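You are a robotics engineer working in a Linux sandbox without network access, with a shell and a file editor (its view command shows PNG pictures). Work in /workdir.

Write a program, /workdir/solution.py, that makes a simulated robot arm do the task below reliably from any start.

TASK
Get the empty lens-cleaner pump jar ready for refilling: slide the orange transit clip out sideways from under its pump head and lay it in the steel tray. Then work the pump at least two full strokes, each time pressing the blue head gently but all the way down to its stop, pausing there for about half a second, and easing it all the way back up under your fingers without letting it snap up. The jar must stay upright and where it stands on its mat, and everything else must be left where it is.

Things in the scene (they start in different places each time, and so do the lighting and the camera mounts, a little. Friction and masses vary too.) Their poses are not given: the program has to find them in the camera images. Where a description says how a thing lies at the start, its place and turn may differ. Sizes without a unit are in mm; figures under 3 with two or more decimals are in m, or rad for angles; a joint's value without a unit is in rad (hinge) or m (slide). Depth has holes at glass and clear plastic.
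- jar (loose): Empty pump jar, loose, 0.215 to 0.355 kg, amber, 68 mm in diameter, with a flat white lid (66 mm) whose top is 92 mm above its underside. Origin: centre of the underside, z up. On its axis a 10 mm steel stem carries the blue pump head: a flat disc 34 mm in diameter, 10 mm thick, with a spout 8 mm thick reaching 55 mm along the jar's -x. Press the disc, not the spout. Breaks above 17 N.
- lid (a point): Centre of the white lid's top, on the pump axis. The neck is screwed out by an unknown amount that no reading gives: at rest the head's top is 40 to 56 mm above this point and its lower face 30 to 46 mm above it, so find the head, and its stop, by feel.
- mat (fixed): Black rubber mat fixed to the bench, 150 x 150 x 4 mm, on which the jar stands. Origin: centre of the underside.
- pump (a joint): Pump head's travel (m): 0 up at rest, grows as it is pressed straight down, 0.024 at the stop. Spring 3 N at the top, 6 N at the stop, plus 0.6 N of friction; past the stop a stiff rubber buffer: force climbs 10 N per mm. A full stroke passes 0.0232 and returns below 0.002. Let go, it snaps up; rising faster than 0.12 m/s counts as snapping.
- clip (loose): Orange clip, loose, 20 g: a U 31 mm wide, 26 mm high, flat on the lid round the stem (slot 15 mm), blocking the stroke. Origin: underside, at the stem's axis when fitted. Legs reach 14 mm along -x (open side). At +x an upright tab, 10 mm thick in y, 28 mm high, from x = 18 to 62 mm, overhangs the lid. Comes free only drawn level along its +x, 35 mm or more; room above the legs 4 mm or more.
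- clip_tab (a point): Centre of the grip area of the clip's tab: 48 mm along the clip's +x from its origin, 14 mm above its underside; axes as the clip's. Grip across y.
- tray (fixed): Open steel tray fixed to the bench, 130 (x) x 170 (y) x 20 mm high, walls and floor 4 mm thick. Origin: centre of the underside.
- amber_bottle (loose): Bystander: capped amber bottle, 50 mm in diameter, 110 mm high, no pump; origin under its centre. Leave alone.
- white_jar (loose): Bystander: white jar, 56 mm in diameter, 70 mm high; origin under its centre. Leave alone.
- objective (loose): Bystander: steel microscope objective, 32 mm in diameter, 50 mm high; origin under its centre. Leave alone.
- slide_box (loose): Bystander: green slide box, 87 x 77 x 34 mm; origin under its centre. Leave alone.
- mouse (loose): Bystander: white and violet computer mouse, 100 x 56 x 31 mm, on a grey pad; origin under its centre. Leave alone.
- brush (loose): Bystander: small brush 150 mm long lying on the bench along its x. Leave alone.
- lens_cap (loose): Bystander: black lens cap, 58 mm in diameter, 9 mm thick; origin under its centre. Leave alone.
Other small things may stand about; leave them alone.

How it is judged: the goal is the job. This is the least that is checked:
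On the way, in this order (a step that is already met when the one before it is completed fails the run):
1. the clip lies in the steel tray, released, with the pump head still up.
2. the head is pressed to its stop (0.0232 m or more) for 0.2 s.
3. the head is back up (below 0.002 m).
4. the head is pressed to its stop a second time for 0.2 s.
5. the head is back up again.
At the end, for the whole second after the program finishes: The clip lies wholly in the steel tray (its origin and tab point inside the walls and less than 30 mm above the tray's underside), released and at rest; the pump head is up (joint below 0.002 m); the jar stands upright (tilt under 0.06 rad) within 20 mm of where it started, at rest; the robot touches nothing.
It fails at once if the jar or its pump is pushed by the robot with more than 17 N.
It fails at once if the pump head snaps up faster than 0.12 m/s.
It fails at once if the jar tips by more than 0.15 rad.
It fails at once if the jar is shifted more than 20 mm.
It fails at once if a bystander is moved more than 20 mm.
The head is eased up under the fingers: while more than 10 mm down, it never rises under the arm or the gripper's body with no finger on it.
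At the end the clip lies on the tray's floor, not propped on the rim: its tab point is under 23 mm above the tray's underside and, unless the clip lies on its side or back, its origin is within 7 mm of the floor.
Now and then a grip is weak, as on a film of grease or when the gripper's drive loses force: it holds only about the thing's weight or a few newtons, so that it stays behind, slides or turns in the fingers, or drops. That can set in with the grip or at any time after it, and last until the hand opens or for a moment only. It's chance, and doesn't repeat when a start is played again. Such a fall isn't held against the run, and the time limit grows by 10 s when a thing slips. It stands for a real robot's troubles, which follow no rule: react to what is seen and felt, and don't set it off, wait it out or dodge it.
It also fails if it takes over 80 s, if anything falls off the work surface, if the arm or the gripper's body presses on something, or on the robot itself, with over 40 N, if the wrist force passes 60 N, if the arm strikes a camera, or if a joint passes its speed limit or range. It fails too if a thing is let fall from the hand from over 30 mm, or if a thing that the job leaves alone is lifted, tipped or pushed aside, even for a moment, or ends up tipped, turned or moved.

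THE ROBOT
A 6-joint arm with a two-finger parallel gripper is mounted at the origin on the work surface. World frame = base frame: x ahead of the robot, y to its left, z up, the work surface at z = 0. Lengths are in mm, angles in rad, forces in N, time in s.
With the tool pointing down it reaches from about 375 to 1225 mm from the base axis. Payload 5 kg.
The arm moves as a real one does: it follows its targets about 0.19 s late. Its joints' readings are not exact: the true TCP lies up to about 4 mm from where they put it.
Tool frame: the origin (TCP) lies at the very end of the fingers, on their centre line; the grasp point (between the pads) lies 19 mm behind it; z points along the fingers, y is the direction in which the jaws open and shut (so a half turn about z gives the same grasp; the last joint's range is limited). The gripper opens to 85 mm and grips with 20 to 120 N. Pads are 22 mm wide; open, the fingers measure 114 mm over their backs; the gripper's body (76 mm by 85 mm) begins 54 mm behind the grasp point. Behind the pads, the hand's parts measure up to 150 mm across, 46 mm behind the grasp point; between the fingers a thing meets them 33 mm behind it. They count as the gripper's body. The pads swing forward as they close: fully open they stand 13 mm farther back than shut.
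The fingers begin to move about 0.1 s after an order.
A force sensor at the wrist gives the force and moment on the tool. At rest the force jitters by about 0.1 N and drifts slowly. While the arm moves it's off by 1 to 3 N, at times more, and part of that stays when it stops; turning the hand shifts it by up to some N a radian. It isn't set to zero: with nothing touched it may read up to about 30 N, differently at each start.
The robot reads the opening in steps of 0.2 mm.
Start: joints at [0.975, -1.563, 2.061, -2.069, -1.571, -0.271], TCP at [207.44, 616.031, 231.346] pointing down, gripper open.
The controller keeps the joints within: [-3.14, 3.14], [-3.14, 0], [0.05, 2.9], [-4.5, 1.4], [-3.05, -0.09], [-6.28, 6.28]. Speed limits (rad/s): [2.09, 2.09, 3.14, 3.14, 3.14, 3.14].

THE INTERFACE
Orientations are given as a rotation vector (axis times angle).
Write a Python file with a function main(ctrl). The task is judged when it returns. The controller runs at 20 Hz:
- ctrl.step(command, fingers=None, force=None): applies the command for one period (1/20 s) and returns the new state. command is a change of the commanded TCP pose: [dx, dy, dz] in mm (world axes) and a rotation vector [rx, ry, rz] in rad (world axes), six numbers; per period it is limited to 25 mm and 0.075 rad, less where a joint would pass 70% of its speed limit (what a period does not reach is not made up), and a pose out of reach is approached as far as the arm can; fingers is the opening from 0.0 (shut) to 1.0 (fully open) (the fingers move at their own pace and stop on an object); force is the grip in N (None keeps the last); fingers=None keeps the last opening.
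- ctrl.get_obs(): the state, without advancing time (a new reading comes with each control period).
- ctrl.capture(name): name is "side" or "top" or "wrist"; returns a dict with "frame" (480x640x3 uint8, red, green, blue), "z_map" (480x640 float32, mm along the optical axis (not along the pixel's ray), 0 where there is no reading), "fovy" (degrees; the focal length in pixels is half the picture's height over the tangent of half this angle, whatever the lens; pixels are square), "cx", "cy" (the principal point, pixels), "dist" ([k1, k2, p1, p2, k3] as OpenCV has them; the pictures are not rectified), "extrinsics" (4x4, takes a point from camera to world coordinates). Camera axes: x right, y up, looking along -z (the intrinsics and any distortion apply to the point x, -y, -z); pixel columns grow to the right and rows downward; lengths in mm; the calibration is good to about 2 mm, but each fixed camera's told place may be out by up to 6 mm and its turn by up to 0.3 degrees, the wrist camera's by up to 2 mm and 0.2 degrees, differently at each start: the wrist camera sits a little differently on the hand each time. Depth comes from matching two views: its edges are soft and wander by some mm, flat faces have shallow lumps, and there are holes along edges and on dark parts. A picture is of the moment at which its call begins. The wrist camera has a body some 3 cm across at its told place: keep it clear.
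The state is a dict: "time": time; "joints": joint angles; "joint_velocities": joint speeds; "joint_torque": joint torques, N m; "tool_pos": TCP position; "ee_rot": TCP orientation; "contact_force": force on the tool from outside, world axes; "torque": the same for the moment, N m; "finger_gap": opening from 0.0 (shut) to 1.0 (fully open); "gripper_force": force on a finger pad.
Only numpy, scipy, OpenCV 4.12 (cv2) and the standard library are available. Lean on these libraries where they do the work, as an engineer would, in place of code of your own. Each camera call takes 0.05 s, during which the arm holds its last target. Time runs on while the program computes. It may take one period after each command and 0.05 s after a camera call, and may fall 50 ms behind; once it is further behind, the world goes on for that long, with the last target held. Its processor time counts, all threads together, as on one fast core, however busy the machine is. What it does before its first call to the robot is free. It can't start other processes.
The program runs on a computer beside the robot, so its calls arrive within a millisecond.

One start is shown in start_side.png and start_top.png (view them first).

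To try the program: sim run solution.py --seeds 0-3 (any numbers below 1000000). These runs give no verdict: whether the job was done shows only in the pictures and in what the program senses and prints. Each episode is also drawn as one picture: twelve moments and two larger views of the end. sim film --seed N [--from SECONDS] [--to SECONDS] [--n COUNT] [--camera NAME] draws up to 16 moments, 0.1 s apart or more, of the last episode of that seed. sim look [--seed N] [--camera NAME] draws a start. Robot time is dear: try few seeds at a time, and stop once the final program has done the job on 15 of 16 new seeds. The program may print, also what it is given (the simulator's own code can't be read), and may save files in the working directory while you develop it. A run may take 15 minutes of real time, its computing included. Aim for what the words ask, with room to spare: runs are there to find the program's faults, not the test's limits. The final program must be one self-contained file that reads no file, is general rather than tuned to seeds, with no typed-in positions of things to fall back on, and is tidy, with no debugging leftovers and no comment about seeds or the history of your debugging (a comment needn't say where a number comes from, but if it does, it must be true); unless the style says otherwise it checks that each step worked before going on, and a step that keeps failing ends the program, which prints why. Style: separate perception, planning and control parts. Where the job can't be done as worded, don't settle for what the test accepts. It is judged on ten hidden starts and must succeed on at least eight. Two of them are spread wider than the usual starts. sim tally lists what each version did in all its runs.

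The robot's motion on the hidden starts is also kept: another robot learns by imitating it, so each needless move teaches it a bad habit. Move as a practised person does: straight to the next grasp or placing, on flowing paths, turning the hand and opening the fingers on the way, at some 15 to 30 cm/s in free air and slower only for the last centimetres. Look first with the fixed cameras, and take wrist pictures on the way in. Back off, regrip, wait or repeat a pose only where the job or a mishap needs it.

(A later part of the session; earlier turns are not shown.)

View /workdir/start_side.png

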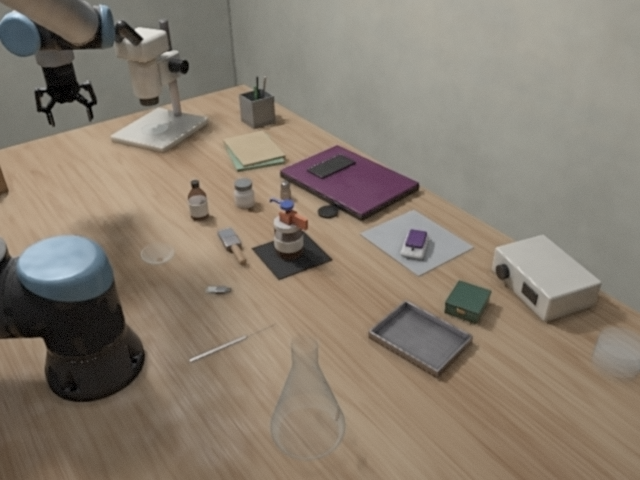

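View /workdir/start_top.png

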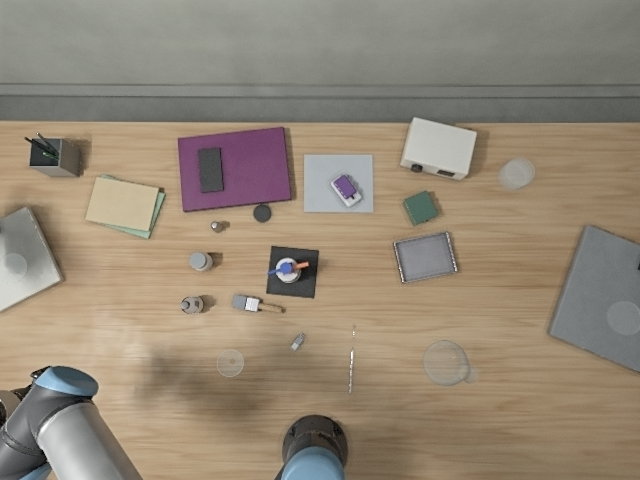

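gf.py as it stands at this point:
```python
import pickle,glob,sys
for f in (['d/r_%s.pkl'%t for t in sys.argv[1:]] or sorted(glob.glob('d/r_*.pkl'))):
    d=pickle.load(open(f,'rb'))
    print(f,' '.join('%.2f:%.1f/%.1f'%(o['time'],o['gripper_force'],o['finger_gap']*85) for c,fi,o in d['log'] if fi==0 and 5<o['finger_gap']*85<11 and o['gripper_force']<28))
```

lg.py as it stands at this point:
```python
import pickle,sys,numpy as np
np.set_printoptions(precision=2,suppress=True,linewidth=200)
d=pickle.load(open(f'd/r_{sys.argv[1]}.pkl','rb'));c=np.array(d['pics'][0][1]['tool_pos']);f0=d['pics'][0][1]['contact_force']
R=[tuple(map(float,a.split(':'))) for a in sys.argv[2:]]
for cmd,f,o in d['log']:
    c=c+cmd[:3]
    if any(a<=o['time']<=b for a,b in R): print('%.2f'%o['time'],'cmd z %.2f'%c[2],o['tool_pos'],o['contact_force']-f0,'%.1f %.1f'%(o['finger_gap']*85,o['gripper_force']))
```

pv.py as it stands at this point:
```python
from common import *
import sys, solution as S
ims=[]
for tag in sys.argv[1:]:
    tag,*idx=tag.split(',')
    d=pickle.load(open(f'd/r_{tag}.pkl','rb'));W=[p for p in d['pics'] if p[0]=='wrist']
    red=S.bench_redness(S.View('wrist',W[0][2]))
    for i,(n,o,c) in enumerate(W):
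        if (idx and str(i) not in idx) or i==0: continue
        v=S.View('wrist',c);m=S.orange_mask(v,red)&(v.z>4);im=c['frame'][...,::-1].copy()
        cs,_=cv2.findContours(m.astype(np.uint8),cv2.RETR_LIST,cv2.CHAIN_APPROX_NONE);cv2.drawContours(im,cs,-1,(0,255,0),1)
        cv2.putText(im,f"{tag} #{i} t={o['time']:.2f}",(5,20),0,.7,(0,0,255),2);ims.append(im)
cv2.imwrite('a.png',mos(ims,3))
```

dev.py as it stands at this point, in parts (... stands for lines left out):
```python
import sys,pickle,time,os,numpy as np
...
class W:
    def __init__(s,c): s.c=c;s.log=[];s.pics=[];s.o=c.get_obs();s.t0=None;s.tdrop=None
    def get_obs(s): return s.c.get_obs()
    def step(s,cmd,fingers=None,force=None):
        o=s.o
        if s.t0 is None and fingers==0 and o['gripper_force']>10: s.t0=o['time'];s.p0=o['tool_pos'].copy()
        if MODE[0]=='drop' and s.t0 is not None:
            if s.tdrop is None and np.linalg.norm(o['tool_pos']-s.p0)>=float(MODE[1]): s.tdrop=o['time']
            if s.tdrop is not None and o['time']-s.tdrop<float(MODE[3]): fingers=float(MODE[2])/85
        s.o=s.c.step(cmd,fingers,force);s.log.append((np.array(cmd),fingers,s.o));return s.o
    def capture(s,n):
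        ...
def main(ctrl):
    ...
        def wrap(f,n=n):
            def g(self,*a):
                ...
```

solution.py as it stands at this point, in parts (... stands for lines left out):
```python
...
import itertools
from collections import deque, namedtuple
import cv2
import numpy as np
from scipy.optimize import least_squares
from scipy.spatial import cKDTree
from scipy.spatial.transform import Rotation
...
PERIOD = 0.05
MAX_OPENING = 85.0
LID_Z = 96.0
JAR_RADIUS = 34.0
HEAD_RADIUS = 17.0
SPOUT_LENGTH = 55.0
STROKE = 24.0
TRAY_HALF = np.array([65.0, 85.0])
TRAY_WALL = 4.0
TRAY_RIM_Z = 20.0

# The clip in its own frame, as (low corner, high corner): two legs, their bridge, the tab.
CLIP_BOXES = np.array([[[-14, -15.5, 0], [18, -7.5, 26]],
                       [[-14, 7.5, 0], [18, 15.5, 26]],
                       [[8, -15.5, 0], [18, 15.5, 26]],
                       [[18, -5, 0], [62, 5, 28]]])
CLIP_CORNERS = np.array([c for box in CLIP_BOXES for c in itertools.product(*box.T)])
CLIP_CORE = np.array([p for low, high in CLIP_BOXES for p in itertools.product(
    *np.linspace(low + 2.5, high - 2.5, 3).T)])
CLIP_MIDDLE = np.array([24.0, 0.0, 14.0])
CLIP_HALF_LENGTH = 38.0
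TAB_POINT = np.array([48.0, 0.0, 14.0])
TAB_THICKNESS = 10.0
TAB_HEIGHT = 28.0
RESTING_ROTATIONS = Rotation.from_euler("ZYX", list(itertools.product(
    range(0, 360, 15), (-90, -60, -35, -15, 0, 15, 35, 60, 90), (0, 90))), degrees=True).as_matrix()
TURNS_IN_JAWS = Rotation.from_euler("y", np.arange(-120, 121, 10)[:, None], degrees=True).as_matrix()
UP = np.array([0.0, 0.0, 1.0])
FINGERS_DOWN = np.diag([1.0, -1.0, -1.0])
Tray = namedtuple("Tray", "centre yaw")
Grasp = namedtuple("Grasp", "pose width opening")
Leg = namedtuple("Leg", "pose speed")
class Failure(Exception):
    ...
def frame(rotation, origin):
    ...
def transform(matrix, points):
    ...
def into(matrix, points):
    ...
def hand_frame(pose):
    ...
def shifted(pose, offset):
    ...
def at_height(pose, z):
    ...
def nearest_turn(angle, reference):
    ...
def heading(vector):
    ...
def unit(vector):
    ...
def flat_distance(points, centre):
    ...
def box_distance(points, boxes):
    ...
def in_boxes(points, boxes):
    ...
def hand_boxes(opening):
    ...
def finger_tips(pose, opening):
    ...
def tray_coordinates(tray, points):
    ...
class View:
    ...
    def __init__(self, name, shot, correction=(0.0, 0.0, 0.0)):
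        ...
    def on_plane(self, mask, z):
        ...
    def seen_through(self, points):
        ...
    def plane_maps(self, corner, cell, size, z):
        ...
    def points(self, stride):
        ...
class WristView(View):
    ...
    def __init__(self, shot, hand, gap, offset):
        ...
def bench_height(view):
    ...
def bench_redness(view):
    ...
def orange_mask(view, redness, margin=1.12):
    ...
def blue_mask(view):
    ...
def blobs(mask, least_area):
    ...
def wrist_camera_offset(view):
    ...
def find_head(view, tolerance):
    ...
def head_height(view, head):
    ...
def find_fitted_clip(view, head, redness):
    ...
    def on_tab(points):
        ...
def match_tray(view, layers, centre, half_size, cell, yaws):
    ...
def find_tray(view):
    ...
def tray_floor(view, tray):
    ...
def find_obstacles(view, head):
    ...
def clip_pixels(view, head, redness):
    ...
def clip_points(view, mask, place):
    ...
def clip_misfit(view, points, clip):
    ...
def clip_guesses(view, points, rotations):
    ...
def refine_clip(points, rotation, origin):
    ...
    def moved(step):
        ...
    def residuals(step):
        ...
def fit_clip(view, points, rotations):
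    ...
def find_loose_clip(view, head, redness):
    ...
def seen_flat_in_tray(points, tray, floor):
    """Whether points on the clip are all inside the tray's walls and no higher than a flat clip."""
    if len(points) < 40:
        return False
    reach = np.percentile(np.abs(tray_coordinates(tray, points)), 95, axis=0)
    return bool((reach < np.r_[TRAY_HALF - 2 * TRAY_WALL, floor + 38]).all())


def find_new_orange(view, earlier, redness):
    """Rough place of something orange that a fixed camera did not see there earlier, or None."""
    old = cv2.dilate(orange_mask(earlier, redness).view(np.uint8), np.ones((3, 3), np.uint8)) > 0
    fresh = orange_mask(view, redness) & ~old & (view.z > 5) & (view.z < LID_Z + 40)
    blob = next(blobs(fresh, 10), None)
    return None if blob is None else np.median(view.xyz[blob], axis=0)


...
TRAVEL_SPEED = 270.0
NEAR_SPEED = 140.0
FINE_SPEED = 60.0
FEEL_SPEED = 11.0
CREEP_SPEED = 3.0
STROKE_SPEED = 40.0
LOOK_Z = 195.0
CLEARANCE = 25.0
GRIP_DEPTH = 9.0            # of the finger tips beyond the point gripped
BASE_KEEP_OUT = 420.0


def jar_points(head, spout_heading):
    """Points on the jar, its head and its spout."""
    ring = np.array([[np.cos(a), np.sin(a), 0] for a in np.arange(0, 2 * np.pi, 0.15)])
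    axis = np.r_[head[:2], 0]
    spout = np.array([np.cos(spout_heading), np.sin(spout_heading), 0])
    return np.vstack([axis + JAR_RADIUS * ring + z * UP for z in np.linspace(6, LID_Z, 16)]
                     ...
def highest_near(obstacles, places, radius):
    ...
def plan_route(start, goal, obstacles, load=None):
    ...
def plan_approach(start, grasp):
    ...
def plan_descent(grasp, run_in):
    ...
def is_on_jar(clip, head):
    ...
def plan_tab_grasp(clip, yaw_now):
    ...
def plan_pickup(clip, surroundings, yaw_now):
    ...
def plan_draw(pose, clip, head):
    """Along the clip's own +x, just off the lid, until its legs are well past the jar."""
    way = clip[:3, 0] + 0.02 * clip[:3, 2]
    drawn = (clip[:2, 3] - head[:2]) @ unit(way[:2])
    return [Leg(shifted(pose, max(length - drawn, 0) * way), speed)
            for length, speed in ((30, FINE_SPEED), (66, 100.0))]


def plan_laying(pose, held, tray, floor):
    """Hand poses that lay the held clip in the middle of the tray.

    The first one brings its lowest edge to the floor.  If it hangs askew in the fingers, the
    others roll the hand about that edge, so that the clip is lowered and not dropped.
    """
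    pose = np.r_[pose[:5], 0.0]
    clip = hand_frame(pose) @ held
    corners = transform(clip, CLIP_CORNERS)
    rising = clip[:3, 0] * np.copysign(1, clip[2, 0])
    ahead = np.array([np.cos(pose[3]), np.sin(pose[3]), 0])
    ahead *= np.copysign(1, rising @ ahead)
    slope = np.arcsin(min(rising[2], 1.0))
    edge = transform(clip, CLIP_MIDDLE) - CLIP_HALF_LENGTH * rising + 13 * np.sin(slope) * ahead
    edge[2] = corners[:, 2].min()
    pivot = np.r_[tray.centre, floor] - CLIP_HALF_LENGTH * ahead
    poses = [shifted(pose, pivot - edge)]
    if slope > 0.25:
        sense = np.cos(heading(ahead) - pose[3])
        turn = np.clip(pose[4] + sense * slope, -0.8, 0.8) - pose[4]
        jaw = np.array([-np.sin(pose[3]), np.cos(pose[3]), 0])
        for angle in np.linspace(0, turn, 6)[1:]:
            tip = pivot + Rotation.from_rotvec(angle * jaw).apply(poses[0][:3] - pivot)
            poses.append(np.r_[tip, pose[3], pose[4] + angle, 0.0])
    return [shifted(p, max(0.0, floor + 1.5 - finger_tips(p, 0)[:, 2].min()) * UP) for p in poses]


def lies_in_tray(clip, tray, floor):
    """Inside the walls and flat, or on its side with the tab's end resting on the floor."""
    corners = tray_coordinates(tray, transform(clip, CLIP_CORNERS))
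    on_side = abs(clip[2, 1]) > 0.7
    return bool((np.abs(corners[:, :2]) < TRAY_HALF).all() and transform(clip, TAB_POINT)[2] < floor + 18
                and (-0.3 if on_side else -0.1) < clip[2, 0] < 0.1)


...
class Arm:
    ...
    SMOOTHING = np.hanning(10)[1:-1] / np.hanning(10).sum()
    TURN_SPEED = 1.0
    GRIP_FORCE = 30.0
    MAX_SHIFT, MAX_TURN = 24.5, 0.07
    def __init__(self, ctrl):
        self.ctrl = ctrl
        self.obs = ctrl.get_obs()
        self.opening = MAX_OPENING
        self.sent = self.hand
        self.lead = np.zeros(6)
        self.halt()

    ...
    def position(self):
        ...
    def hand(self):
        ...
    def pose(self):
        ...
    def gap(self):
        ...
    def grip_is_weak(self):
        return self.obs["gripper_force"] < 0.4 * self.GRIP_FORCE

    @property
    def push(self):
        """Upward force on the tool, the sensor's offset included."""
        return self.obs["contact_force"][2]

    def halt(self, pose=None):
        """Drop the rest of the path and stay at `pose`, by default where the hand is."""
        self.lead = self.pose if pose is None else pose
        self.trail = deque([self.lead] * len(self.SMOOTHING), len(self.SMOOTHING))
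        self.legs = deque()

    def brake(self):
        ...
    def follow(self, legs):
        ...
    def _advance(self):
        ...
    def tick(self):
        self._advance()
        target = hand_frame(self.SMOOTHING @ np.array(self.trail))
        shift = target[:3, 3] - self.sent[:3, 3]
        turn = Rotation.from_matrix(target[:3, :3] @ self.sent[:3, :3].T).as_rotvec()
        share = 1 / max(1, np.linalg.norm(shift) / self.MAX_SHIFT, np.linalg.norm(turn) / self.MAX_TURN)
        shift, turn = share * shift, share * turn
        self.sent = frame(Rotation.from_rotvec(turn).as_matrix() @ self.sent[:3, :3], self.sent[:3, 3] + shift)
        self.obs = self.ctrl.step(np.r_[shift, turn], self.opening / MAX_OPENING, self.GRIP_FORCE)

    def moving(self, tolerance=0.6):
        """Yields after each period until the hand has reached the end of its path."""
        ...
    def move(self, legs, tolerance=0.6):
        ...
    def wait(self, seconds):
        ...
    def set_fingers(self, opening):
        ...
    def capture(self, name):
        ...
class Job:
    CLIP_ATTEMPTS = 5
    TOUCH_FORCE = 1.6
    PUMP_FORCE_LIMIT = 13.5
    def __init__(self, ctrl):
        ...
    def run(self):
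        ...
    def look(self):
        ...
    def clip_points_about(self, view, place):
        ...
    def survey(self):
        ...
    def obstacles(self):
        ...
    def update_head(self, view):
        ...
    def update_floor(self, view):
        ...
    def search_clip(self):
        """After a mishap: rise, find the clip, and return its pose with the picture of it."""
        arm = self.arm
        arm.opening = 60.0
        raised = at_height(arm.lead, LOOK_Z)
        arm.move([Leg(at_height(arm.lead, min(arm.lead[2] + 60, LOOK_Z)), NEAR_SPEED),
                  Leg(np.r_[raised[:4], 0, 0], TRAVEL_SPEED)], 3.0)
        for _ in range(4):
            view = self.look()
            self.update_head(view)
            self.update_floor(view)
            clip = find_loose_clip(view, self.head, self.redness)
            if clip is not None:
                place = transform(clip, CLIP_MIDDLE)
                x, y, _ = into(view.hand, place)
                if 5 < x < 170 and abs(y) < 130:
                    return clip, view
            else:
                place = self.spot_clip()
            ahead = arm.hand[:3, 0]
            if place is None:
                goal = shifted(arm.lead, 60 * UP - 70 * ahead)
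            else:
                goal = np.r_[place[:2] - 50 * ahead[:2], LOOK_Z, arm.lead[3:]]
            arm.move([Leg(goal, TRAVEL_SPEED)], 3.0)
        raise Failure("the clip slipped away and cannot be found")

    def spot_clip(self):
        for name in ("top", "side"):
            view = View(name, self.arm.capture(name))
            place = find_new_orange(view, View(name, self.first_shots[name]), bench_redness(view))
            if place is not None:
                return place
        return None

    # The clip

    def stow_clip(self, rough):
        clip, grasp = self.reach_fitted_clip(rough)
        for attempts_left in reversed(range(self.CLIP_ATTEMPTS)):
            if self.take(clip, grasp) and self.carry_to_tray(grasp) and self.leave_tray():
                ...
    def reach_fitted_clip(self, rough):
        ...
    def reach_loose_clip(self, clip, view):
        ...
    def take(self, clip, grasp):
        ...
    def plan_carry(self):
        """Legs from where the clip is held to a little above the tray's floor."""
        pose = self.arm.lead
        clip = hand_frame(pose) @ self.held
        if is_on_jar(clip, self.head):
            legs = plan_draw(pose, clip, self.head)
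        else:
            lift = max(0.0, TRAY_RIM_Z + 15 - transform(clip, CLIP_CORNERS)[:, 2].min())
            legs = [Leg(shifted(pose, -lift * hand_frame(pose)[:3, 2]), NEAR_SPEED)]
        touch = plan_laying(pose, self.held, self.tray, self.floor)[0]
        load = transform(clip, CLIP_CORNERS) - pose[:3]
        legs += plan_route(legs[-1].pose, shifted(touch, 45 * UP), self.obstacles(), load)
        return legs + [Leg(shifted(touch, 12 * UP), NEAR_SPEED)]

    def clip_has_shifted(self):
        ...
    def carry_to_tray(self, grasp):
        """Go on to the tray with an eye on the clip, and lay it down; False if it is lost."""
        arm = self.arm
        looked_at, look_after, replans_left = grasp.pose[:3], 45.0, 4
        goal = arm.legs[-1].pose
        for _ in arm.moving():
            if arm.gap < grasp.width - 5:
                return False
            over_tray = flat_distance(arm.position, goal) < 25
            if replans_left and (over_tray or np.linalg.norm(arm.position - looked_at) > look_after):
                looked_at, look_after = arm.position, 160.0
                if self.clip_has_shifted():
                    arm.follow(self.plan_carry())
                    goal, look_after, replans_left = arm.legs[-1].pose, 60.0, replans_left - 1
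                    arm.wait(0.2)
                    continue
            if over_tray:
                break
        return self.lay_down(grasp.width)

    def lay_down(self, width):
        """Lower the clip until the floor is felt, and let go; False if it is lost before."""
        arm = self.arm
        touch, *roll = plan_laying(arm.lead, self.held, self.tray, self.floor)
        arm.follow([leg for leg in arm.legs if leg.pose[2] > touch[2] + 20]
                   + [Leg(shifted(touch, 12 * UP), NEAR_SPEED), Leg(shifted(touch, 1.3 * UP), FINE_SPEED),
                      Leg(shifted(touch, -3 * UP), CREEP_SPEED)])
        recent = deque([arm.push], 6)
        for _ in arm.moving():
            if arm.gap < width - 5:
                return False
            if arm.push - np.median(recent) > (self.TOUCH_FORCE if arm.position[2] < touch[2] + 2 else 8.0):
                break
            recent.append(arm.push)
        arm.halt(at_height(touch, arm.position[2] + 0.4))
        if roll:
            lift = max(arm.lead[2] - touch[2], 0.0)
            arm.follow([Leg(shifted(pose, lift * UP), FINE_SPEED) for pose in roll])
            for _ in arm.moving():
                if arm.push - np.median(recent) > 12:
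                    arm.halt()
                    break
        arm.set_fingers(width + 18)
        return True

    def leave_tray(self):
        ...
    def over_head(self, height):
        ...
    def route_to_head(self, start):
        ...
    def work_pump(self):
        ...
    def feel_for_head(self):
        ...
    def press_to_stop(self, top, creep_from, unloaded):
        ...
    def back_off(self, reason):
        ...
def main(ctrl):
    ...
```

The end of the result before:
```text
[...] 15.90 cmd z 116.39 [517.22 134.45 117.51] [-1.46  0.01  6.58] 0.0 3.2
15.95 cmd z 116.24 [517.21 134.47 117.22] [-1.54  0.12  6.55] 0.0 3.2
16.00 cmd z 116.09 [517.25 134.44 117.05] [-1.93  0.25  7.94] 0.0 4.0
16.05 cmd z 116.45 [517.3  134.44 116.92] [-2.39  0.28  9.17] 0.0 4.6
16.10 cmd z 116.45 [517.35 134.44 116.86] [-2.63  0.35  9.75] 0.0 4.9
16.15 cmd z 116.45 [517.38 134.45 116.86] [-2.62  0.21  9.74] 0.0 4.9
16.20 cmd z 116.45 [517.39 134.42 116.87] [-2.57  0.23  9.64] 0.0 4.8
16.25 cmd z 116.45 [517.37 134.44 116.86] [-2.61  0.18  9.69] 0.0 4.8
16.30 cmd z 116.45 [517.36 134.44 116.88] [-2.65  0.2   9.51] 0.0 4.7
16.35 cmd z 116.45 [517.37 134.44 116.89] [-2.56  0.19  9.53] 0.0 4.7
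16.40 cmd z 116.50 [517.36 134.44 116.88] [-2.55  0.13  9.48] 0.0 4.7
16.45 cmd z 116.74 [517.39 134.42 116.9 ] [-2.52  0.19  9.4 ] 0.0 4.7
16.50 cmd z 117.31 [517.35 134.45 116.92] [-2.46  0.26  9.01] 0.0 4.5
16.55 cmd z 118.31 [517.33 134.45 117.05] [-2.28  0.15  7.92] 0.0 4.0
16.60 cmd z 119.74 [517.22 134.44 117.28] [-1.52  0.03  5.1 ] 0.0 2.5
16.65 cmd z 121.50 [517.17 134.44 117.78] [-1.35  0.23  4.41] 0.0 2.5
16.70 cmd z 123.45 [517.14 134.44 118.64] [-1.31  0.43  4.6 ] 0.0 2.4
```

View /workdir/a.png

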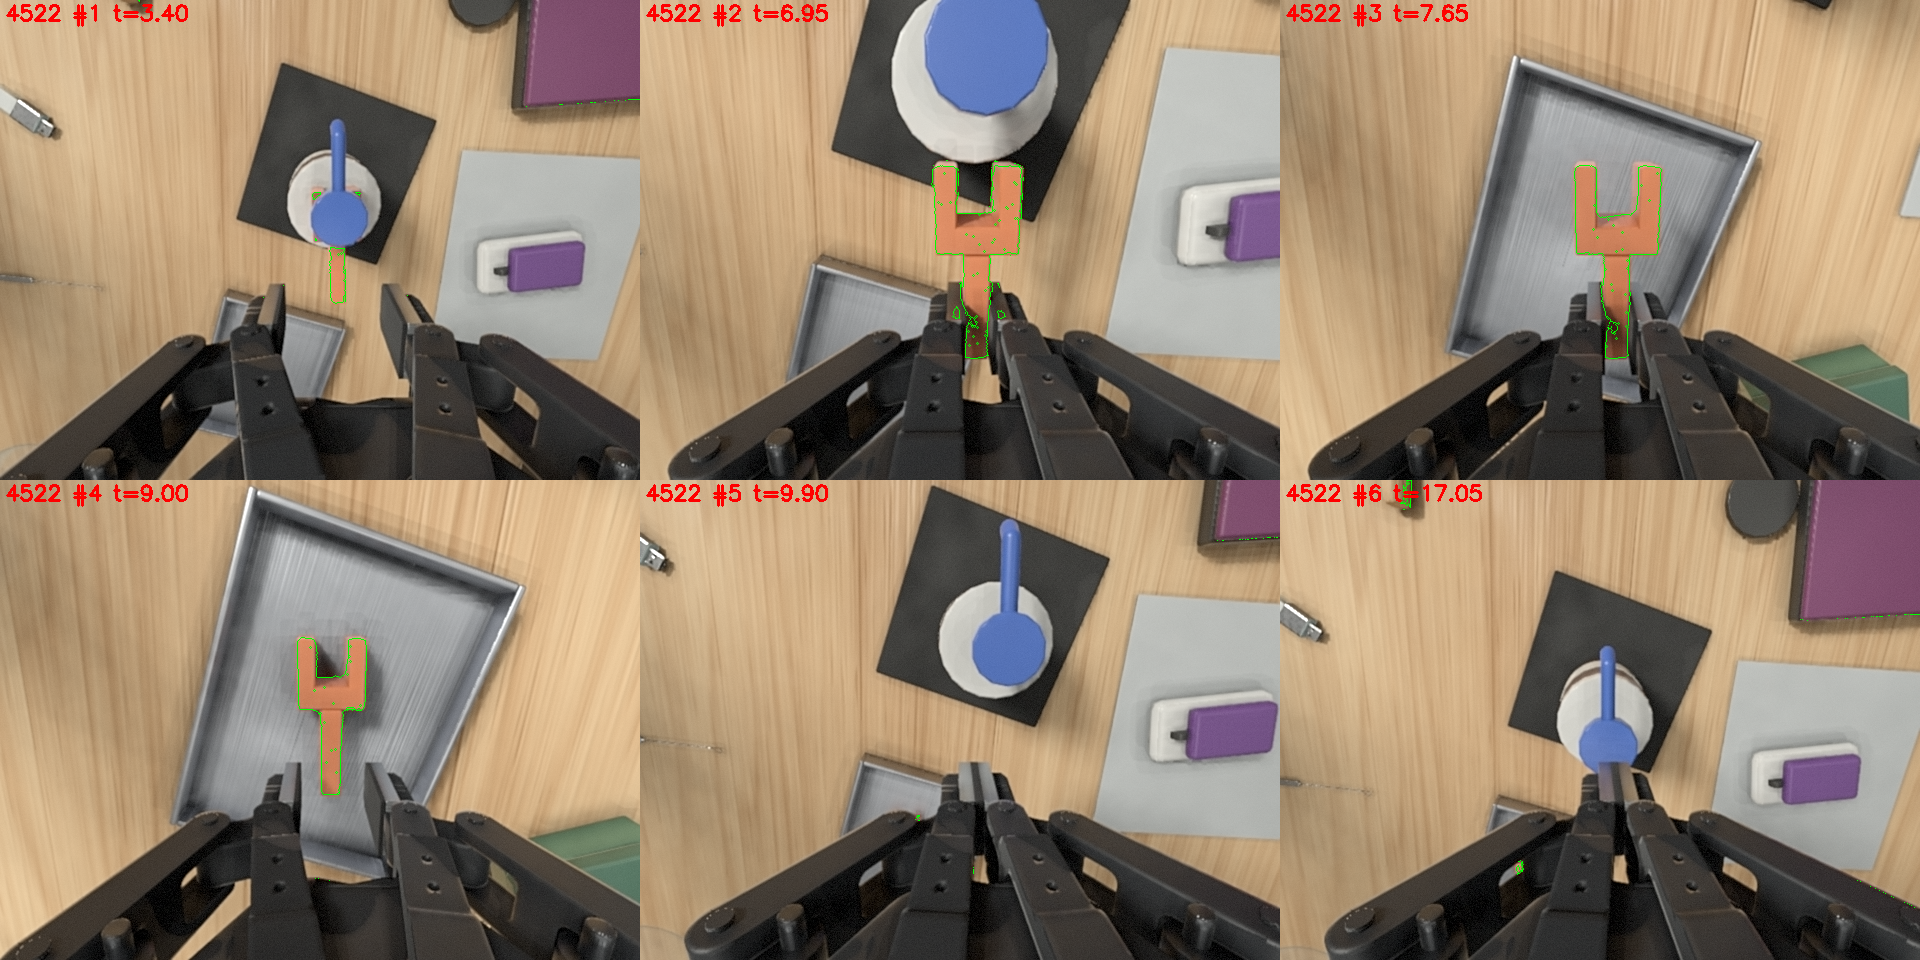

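```bash
cd /workdir; python3 - <<'E'
s=open('dev.py').read()
s=s.replace("        s.o=s.c.step(cmd,fingers,force);","""        if MODE[0]=='roll' and s.t0 is not None and s.tdrop is None and np.linalg.norm(o['tool_pos']-s.p0)>=float(MODE[1]):
            s.tdrop=1;from scipy.spatial.transform import Rotation as R
            ax=R.from_rotvec(o['ee_rot']).as_matrix()[:,int(MODE[2])]*float(MODE[3]);dz=float(MODE[4])
            for i in range(30): s.c.step(np.r_[0,0,-dz/30,ax/30])
            for i in range(8): s.c.step(np.zeros(6))
            for i in range(12): s.c.step(np.zeros(6),.5)
            for i in range(30): s.c.step(np.r_[0,0,dz/30,-ax/30],0 if i>22 else .5)
            for i in range(6): s.c.step(np.zeros(6),0)
        if MODE[0]=='droop' and s.t0 is not None and np.linalg.norm(o['tool_pos']-s.p0)>=float(MODE[1]):
            if s.tdrop is None: s.tdrop=o['time']
            if o['time']-s.tdrop<float(MODE[3]) and fingers==0: fingers=float(MODE[2])/85
        s.o=s.c.step(cmd,fingers,force);""")
open('dev.py','w').write(s)
E
r(){ echo "== $1"; echo $1 > mode.txt; sim run dev.py --seeds $2 | grep -v -e '^  printed' -e ' run$' | cut -c1-170; }
r "droop 45 9.95 6" 11; r "roll 70 0 1.1 20" 12; python3 gf.py
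```

```text
== droop 45 9.95 6
seed 11: ran (17.7 s)
  peaks (forces smoothed over 0.04 s; joint_speed as a share of its limit): {'wrist_N': 1.68, 'joint_speed': 0.5}
    0.00 survey (array([492.2, 137.5, 149.1]), Tray(centre=array([ 389., -208.]), yaw=np.float64(0.10471975511965978)), 2.3)
    3.85 reach_fitted_clip (array([498.2, 132.3, 151.1]), array([461.88, 100.89, 101.28,   0.71,   0.  ,   0.  ]))
    4.80 take True
    5.25 clip_has_shifted False
    6.05 clip_has_shifted False
    6.50 clip_has_shifted False
    8.60 lay_down True
    9.15 leave_tray False
    the clip is not where it should be: looking for it
    10.65 update_head [498.2 132.3 151.1]
    10.65 spot_clip [ 12.920923 852.01556   45.377472]
    15.40 update_head [498.2 132.3 151.1]
    15.40 spot_clip [ 13.815151 848.09314   33.48594 ]
    15.80 update_head [498.2 132.3 151.1]
    15.80 spot_clip [ 13.427639 849.161     36.3276  ]
    16.10 update_head [498.2 132.3 151.1]
    16.10 spot_clip [ 15.071728 847.38513   48.862156]
    stopped: the clip slipped away and cannot be found
    tag -2684
seed 11 drawn, picture: /workdir/pics/film_23_11.png
== roll 70 0 1.1 20
seed 12: ran (26.6 s)
  peaks (forces smoothed over 0.04 s; joint_speed as a share of its limit): {'wrist_N': 38.17, 'joint_speed': 0.36}
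    0.00 survey (array([547.3, 186.7, 146.2]), Tray(centre=array([ 517., -168.]), yaw=np.float64(-0.05235987755982989)), 1.6)
    3.85 reach_fitted_clip (array([545.4, 173.8, 151.7]), array([516.1 , 135.79, 102.58,   0.91,   0.  ,   0.  ]))
    4.80 take True
    5.25 clip_has_shifted False
    the clip is not where it should be: looking for it
    11.35 update_head [545.4 173.8 151.7]
    11.35 search_clip (array([498. ,  57.4,  15.9]), array([ 0.02, -0.01,  1.  ]), array([ 0.97,  0.24, -0.01]))
    13.65 reach_loose_clip Grasp(pose=array([5.12217471e+02, 6.01686949e+01, 5.07213587e+01, 2.46123854e-01,
           0.00000000e+00, 0.00000000e+00]), width=np.float64(10.0), opening=np.float64(34.0))
    14.40 take True
    14.70 clip_has_shifted False
    15.35 clip_has_shifted False
    15.50 clip_has_shifted False
    16.15 lay_down True
    16.70 leave_tray True
    18.00 update_head [545.9 173.8 151.9]
    19.15 feel_for_head (np.float64(151.38919131247573), -1.043963856234233)
    20.80 press_to_stop 126.38501755209252
    23.65 press_to_stop 126.30265031720977
    done: the clip is in the tray and the pump has made two full strokes
    tag -1490
seed 12 drawn, picture: /workdir/pics/film_24_12.png
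d/r_-1490.pkl 17.00:0.0/7.3
d/r_-2684.pkl 
d/r_-3300.pkl 6.05:0.0/10.1 6.10:0.0/10.1 14.35:0.0/7.3
d/r_3786.pkl 9.95:0.0/7.3
d/r_4522.pkl 5.20:21.5/9.6 5.25:5.6/9.9 5.30:4.0/9.9 5.35:3.7/9.9 5.40:3.7/9.9 5.45:3.7/9.9 5.50:3.7/9.9 5.55:3.7/9.9 9.30:0.0/7.3
```

```bash
cd /workdir; python3 lg.py -1490 15.4:16.3; python3 pv.py -2684,2,3,4,5,6,7 -1490,3,4,6,7; sim film --seed 12 --from 14 --to 17 --n 12 --camera side
```

View /workdir/a.png

View /workdir/pics/film_23_11.png

```text
15.45 cmd z 87.78 [ 473.25 -162.09   96.2 ] [-0.62  0.28 -0.63] 9.2 37.4
15.50 cmd z 82.06 [ 471.63 -170.75   95.09] [-0.32  1.93  0.62] 9.2 37.4
15.60 cmd z 71.78 [ 469.03 -183.89   89.23] [ 0.08 -0.08  0.1 ] 9.2 37.4
15.65 cmd z 68.37 [ 468.26 -187.79   85.49] [ 0.03 -0.32  1.76] 9.2 37.4
15.70 cmd z 65.86 [ 467.73 -190.32   80.86] [-0.   -0.28 -0.46] 9.2 37.4
15.75 cmd z 63.74 [ 467.27 -191.83   76.33] [ 0.07  0.31 -0.97] 9.2 37.4
15.80 cmd z 61.63 [ 466.97 -192.75   72.38] [-0.16  0.62 -0.94] 9.2 37.4
15.85 cmd z 59.51 [ 467.37 -193.79   69.61] [ 0.99  7.02 38.97] 9.2 43.9
15.90 cmd z 70.02 [ 468.34 -194.66   67.77] [ 8.26 11.29 40.28] 9.2 51.0
15.95 cmd z 67.77 [ 468.64 -195.5    67.26] [ 2.64 -7.5  26.4 ] 9.2 44.8
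16.00 cmd z 67.77 [ 468.41 -195.43   67.45] [ 6.92  1.55 12.75] 9.2 43.0
16.05 cmd z 67.77 [ 467.92 -194.79   67.16] [-0.22  0.8  -0.11] 15.2 0.0
16.10 cmd z 67.77 [ 467.82 -194.52   67.15] [-0.1   0.72  0.1 ] 22.5 0.0
16.15 cmd z 67.77 [ 467.96 -194.54   67.34] [0.   0.52 0.29] 27.6 0.0
16.20 cmd z 67.95 [ 468.1  -194.58   67.49] [0.01 0.58 0.25] 28.0 0.0
16.25 cmd z 68.77 [ 468.19 -194.61   67.61] [0.04 0.72 0.25] 28.0 0.0
16.30 cmd z 70.76 [ 468.24 -194.62   67.83] [0.   0.68 0.2 ] 28.0 0.0
picture: /workdir/pics/part_0_12.png
```

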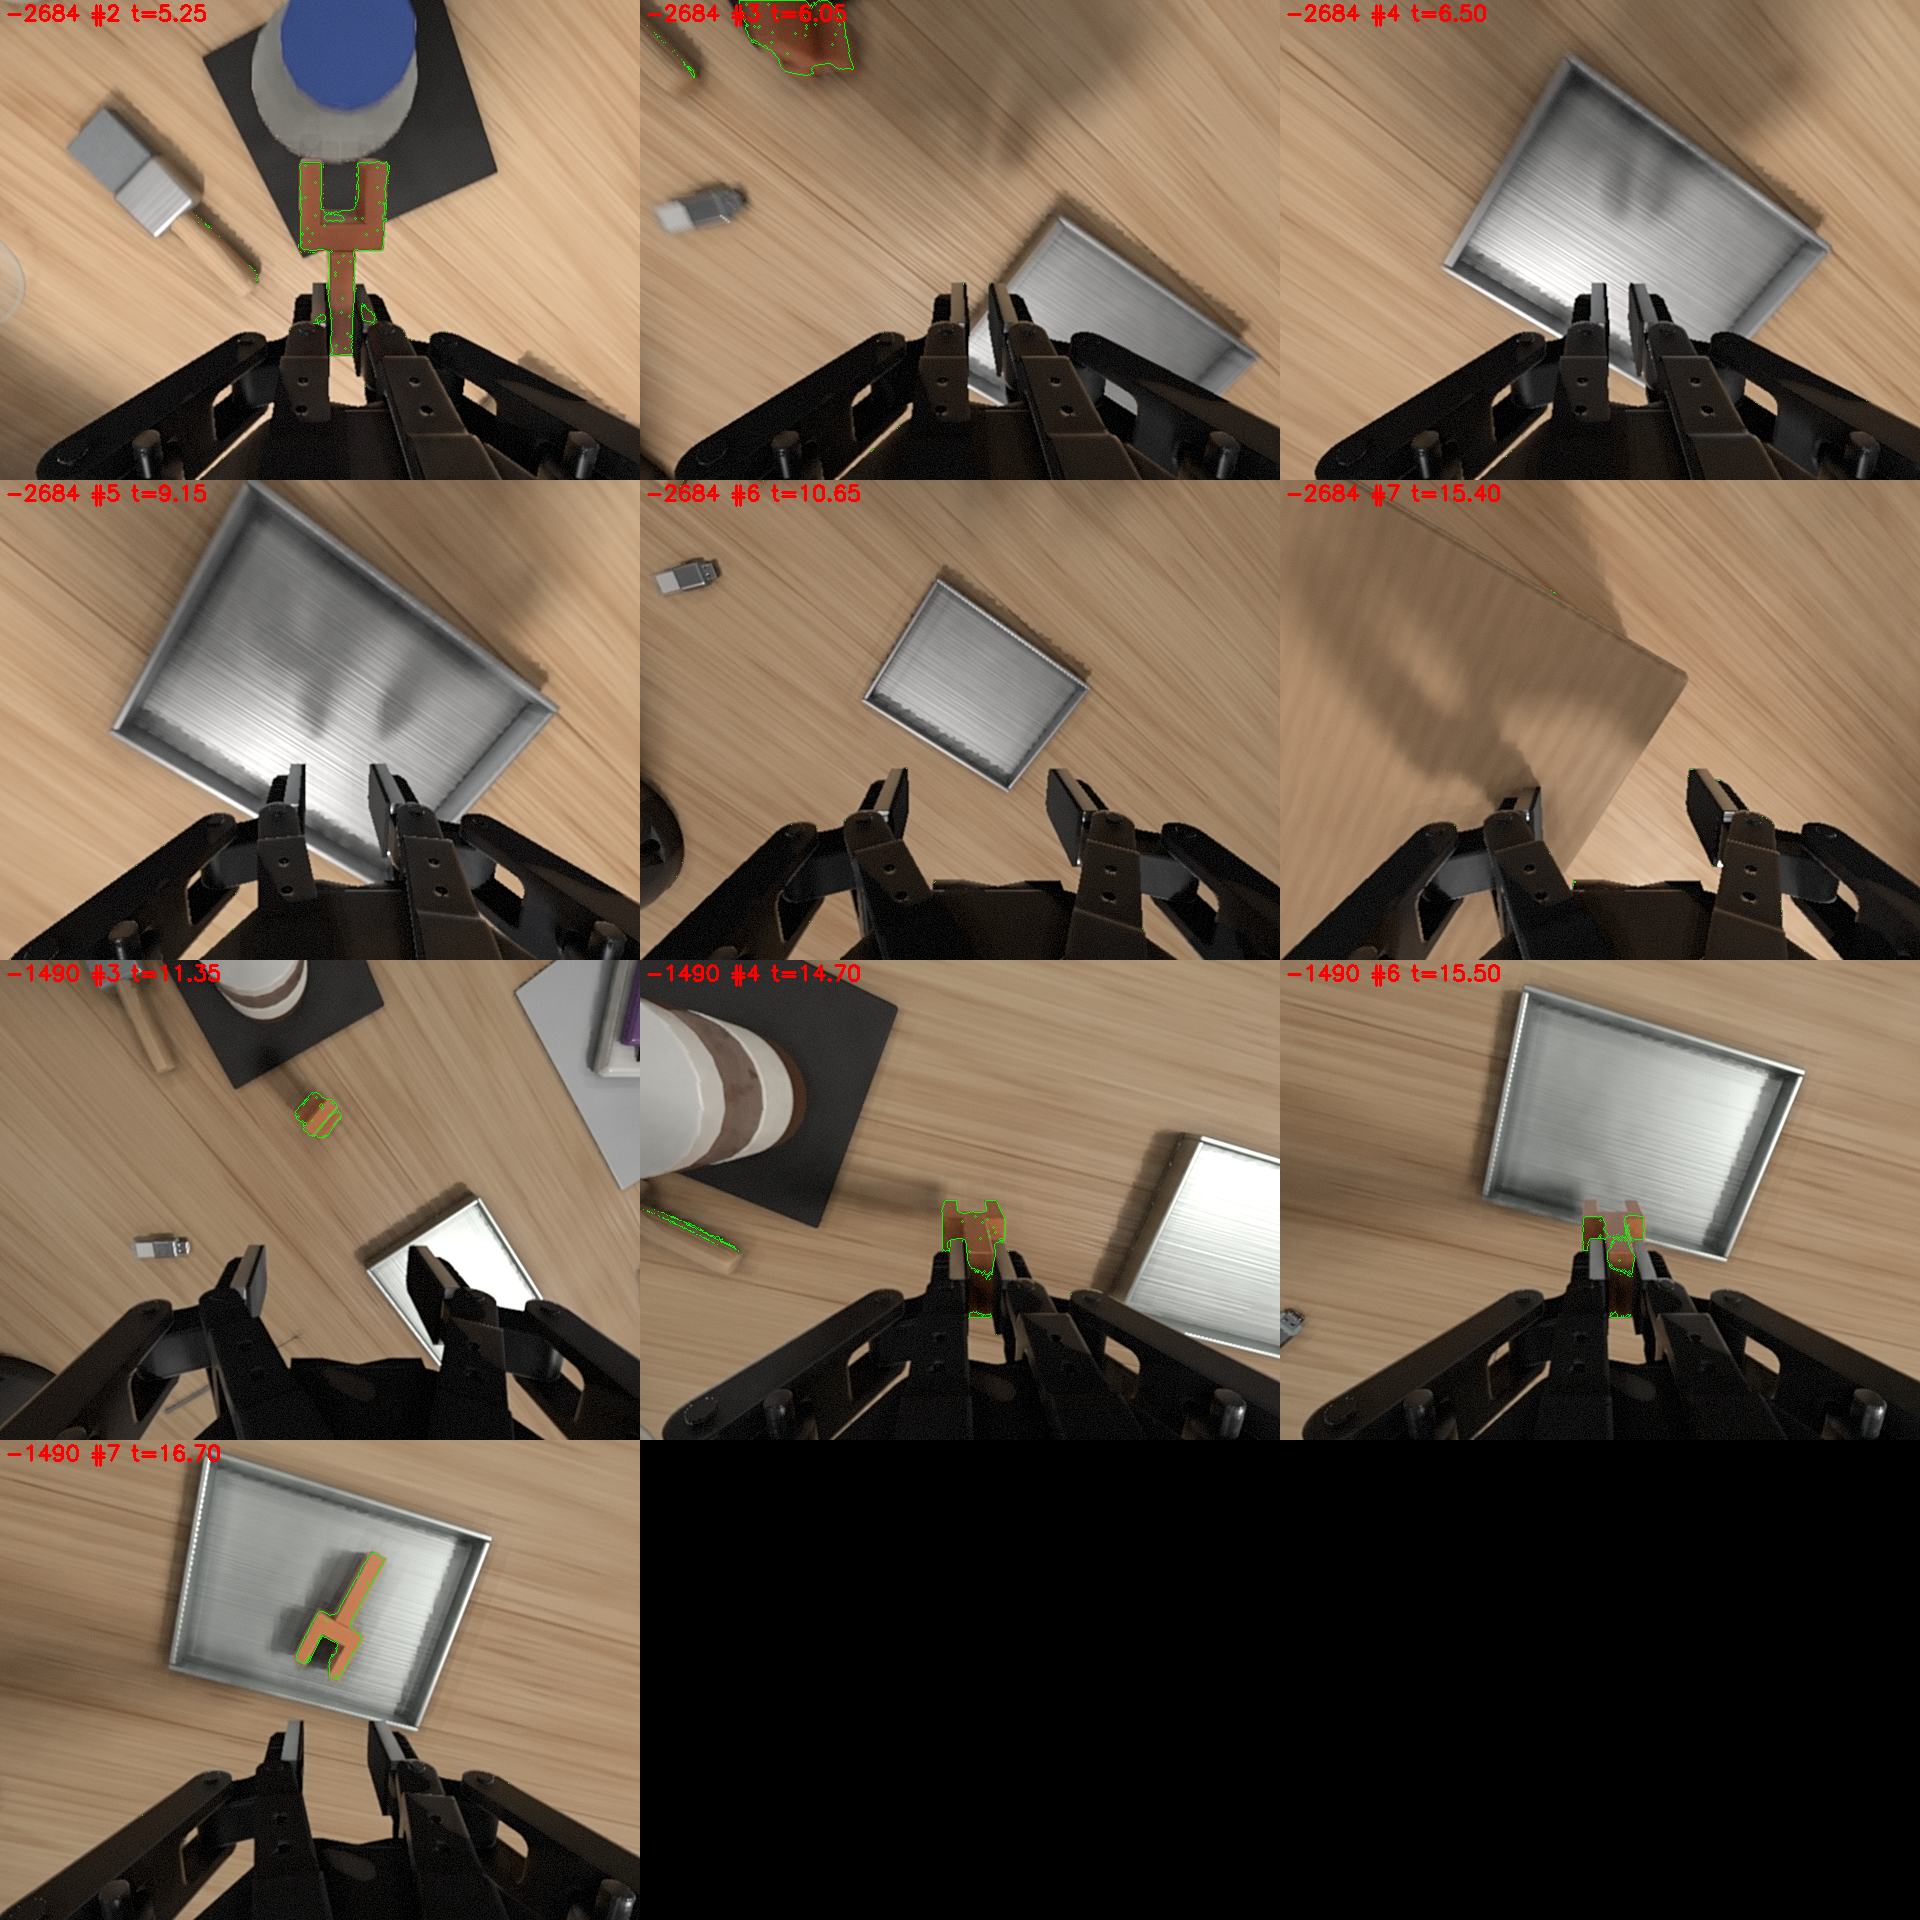

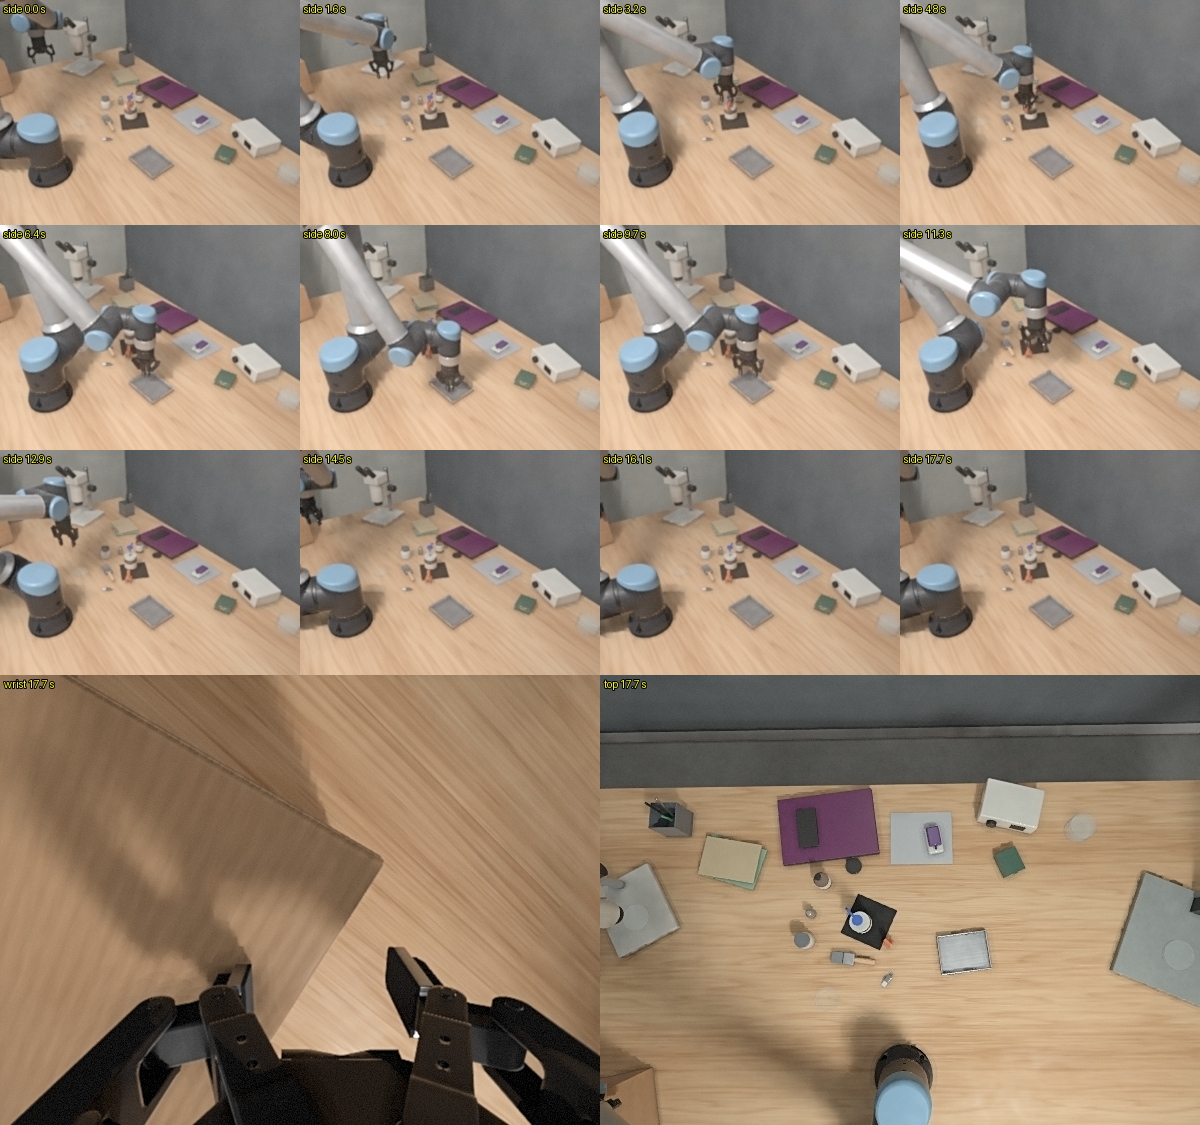

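```bash
cd /workdir; python3 - <<'E'
s=open('solution.py').read()
def rep(a,b):
    global s
    assert s.count(a)==1,a
    s=s.replace(a,b)
def cut(a,b,new):
    global s
    i=s.index(a);j=s.index(b,i)
    s=s[:i]+new+s[j:]
cut("def find_new_orange","# -----",'''def find_new_orange(view, earlier, centre, radius):
    """Rough place of something orange about `centre` that a fixed camera did not see earlier, or None."""
    redness = bench_redness(view)
    old = cv2.dilate(orange_mask(earlier, redness, 1.08).view(np.uint8), np.ones((3, 3), np.uint8)) > 0
    fresh = (orange_mask(view, redness, 1.08) & ~old & (view.z > 10) & (view.z < LID_Z + 40)
             & (flat_distance(view.xyz, centre) < radius))
    blob = next(blobs(fresh, 10), None)
    return None if blob is None else np.median(view.xyz[blob], axis=0)


''')
cut("        for _ in range(4):\n            view = self.look()","    # The clip",'''        middle = (self.head[:2] + self.tray.centre) / 2
        lookouts = [middle, self.head[:2], self.tray.centre]
        for _ in range(6):
            view = self.look()
            self.update_head(view)
            self.update_floor(view)
            clip = find_loose_clip(view, self.head, self.redness)
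            if clip is not None:
                place, height = transform(clip, CLIP_MIDDLE), LOOK_Z
                x, y, _ = into(view.hand, place)
                if 5 < x < 170 and abs(y) < 130:
                    return clip, view
            else:
                place, height = self.spot_clip(middle), LOOK_Z
                if place is None or flat_distance(place, view.origin) < 50:
                    if not lookouts:
                        break
                    place, height = lookouts.pop(0), LOOK_Z + 70
            goal = np.r_[place[:2] - 50 * view.hand[:2, 0], height, arm.lead[3:]]
            arm.move([Leg(goal, TRAVEL_SPEED)], 3.0)
        raise Failure("the clip slipped away and cannot be found")

    def spot_clip(self, middle):
        radius = flat_distance(self.head, middle) + 150
        for name, earlier in self.first_shots.items():
            place = find_new_orange(View(name, self.arm.capture(name)), View(name, earlier), middle, radius)
            if place is not None:
                return place
        return None

''')
cut("def plan_laying","def lies_in_tray",'''def plan_laying(pose, held, tray, floor, head):
    """Hand poses that lay the held clip in the middle of the tray.

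    The first one brings its lowest edge to the floor.  If it hangs askew in the fingers, the
    others roll the hand about that edge, along the tray and away from the jar, so that the
    clip is lowered and not dropped.
    """
    pose = np.r_[pose[:5], 0.0]
    length = (hand_frame(np.r_[0, 0, 0, 0, pose[4], 0]) @ held)[:3, 0]
    slope = np.arcsin(min(abs(length[2]), 1.0))
    side = -1.0 if slope > 1.35 else np.copysign(1, length[0] * length[2])
    askew = slope > 0.25
    if askew:
        along = np.array([-np.sin(tray.yaw), np.cos(tray.yaw)])
        away = along * np.copysign(1, along @ (tray.centre - head[:2]))
        pose[3] = nearest_turn(heading(side * away), pose[3])
    ahead = side * np.array([np.cos(pose[3]), np.sin(pose[3]), 0])
    clip = hand_frame(pose) @ held
    half_footprint = CLIP_MIDDLE[2] * np.sin(slope)
    edge = transform(clip, CLIP_MIDDLE) + (half_footprint - CLIP_HALF_LENGTH * np.cos(slope)) * ahead
    edge[2] = transform(clip, CLIP_CORNERS)[:, 2].min()
    pivot = np.r_[tray.centre, floor] + (half_footprint - CLIP_HALF_LENGTH) * ahead
    poses = [shifted(pose, pivot - edge)]
    if askew:
        turn = np.clip(pose[4] + side * slope, -MAX_LEAN, MAX_LEAN) - pose[4]
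        jaw = np.array([-np.sin(pose[3]), np.cos(pose[3]), 0])
        for angle in np.linspace(0, turn, 6)[1:]:
            tip = pivot + Rotation.from_rotvec(angle * jaw).apply(poses[0][:3] - pivot)
            poses.append(np.r_[tip, pose[3], pose[4] + angle, 0.0])
    return [shifted(p, max(0.0, floor + 1.5 - finger_tips(p, 0)[:, 2].min()) * UP) for p in poses]


''')
rep("BASE_KEEP_OUT = 420.0\n","BASE_KEEP_OUT = 420.0\nMAX_LEAN = 0.8\n")
s=s.replace("self.held, self.tray, self.floor)","self.held, self.tray, self.floor, self.head)")
rep('''        load = transform(clip, CLIP_CORNERS) - pose[:3]
''','''        load = transform(clip, CLIP_CORNERS) - pose[:3]
''')
rep('''            if arm.gap < grasp.width - 5:
                return False''','''            if not arm.holds(grasp.width):
                return False''')
rep('''            if arm.gap < width - 5:
                return False''','''            if not arm.holds(width):
                return False''')
rep('''    def halt(self, pose=None):''','''    def holds(self, width):
        return self.gap > width - 5 and self.idle_pads < 6

    def halt(self, pose=None):''')
rep('''self.GRIP_FORCE)

    def moving''','''self.GRIP_FORCE)
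        self.idle_pads = self.idle_pads + 1 if self.obs["gripper_force"] <= 0 else 0

    def moving''')
rep("        self.opening = MAX_OPENING\n","        self.opening = MAX_OPENING\n        self.idle_pads = 0          # periods for which the pads have felt nothing\n")
open('solution.py','w').write(s)
E
r(){ echo "== $1"; echo $1 > mode.txt; sim run dev.py --seeds $2 | grep -v -e '^  printed' -e ' run$' | cut -c1-170; }
r "droop 45 9.95 1.5" 11; r "droop 45 9.6 5" 13; python3 gf.py | cut -c1-600
```

```text
== droop 45 9.95 1.5
seed 11: ran (42.5 s)
  peaks (forces smoothed over 0.04 s; joint_speed as a share of its limit): {'wrist_N': 17.79, 'joint_speed': 0.52}
    0.00 survey (array([492.2, 137.5, 149.1]), Tray(centre=array([ 389., -208.]), yaw=np.float64(0.10471975511965978)), 2.3)
    3.85 reach_fitted_clip (array([498.2, 132.3, 151.1]), array([461.88, 100.89, 101.28,   0.71,   0.  ,   0.  ]))
    4.80 take True
    5.25 clip_has_shifted False
    the clip is not where it should be: looking for it
    7.40 update_head [498.2 132.3 151.1]
    7.40 search_clip (array([420.6,  35.4,  14.1]), array([-0.01, -0.01,  1.  ]), array([0.63, 0.77, 0.01]))
    10.05 reach_loose_clip Grasp(pose=array([429.15476163,  46.03819684,  49.23728338,   0.8859951 ,
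             0.        ,   0.        ]), width=np.float64(10.0), opening=np.float64(34.0))
    the grip is weak: gripping again
    11.70 take True
    12.00 clip_has_shifted False
    12.65 clip_has_shifted False
    12.75 clip_has_shifted False
    14.30 lay_down True
    14.85 leave_tray False
    the clip is not where it should be: looking for it
    16.55 update_head [498.2 132.3 151.1]
    17.85 update_head [498.2 132.3 151.1]
    17.85 search_clip (array([ 393.6, -187.1,   18.7]), array([0.03, 0.02, 1.  ]), array([-0.16,  0.99, -0.02]))
    20.60 reach_loose_clip Grasp(pose=array([ 392.44380596, -172.43846648,   53.46699707,    1.73517643,
              0.        ,    0.        ]), width=np.float64(10.0), opening=np.float64(34.0))
    the grip is weak: gripping again
    22.55 take True
    22.60 clip_has_shifted False
    24.00 lay_down True
    24.55 leave_tray False
    the clip is not where it should be: looking for it
    25.80 update_head [498.2 132.3 151.1]
    26.70 update_head [498.2 132.3 151.1]
    26.70 search_clip (array([ 394.3, -192. ,   18.5]), array([-0.02, -0.01,  1.  ]), array([-0.09,  1.  ,  0.  ]))
    28.65 reach_loose_clip Grasp(pose=array([ 391.97755536, -178.36122389,   53.59075816,    1.65960848,
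              0.        ,    0.        ]), width=np.float64(10.0), opening=np.float64(34.0))
    29.40 take True
    29.45 clip_has_shifted False
    32.15 lay_down True
    32.75 leave_tray True
    34.10 update_head [499.8 136.3 151.1]
    35.10 feel_for_head (np.float64(152.31906492641315), -2.526685225975117)
    36.80 press_to_stop 127.15094211007965
    39.60 press_to_stop 127.22398794123824
    done: the clip is in the tray and the pump has made two full strokes
    tag -2684
seed 11 drawn, picture: /workdir/pics/film_25_11.png
== droop 45 9.6 5
seed 13: ran (18.25 s)
  peaks (forces smoothed over 0.04 s; joint_speed as a share of its limit): {'wrist_N': 10.78, 'joint_speed': 0.26}
    0.00 survey (array([561.7, 119.6, 152. ]), Tray(centre=array([ 512., -181.]), yaw=np.float64(0.05235987755982989)), 2.7)
    4.15 reach_fitted_clip (array([554.5, 110.3, 151.9]), array([546.23,  63.06, 102.08,   1.4 ,   0.  ,   0.  ]))
    5.10 take True
    5.55 clip_has_shifted False
    6.30 clip_has_shifted False
    6.55 clip_has_shifted False
    7.80 lay_down True
    8.35 leave_tray True
    9.55 update_head [554.3 111.1 152. ]
    10.60 feel_for_head (np.float64(152.60037132490385), 3.1589959173046043)
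    12.10 press_to_stop 128.1068024499937
    15.30 press_to_stop 126.91556874830745
    done: the clip is in the tray and the pump has made two full strokes
    tag 2881
seed 13 drawn, picture: /workdir/pics/film_26_13.png
d/r_-1490.pkl 17.00:0.0/7.3
d/r_-2684.pkl 10.60:8.3/9.7 10.65:4.1/9.9 10.70:3.7/9.9 10.75:3.6/9.9 10.80:3.6/9.9 10.85:3.6/9.9 10.90:3.6/9.9 21.20:22.0/9.6 21.25:10.6/9.7 21.30:9.3/9.7 21.35:9.1/9.7 21.40:9.1/9.7 21.45:9.1/9.7 21.50:9.1/9.7 21.55:9.1/9.7 21.60:9.1/9.7 21.65:9.1/9.7 21.70:9.1/9.7 21.75:9.1/9.7 29.20:20.8/9.6 29.25:16.8/9.7 29.30:16.2/9.7 29.35:16.1/9.7 29.40:16.0/9.7 29.45:16.0/9.7 29.55:16.0/9.7 29.60:16.0/9.7 29.65:16.0/9.7 29.70:16.0/9.7 29.75:16.0/9.7 29.80:16.0/9.7 29.85:16.0/9.7 29.90:16.0/9.7 29.95:16.0/9.7 30.00:16.0/9.7 30.05:16.0/9.7 30.10:16.0/9.7 30.15:16.0/9.7 30.20:16.0/9.7 30.25:16.0/9.7 30.
d/r_-3300.pkl 6.05:0.0/10.1 6.10:0.0/10.1 14.35:0.0/7.3
d/r_2881.pkl 10.60:1.7/9.6 10.65:1.7/9.6
d/r_3786.pkl 9.95:0.0/7.3
d/r_4522.pkl 5.20:21.5/9.6 5.25:5.6/9.9 5.30:4.0/9.9 5.35:3.7/9.9 5.40:3.7/9.9 5.45:3.7/9.9 5.50:3.7/9.9 5.55:3.7/9.9 9.30:0.0/7.3
```

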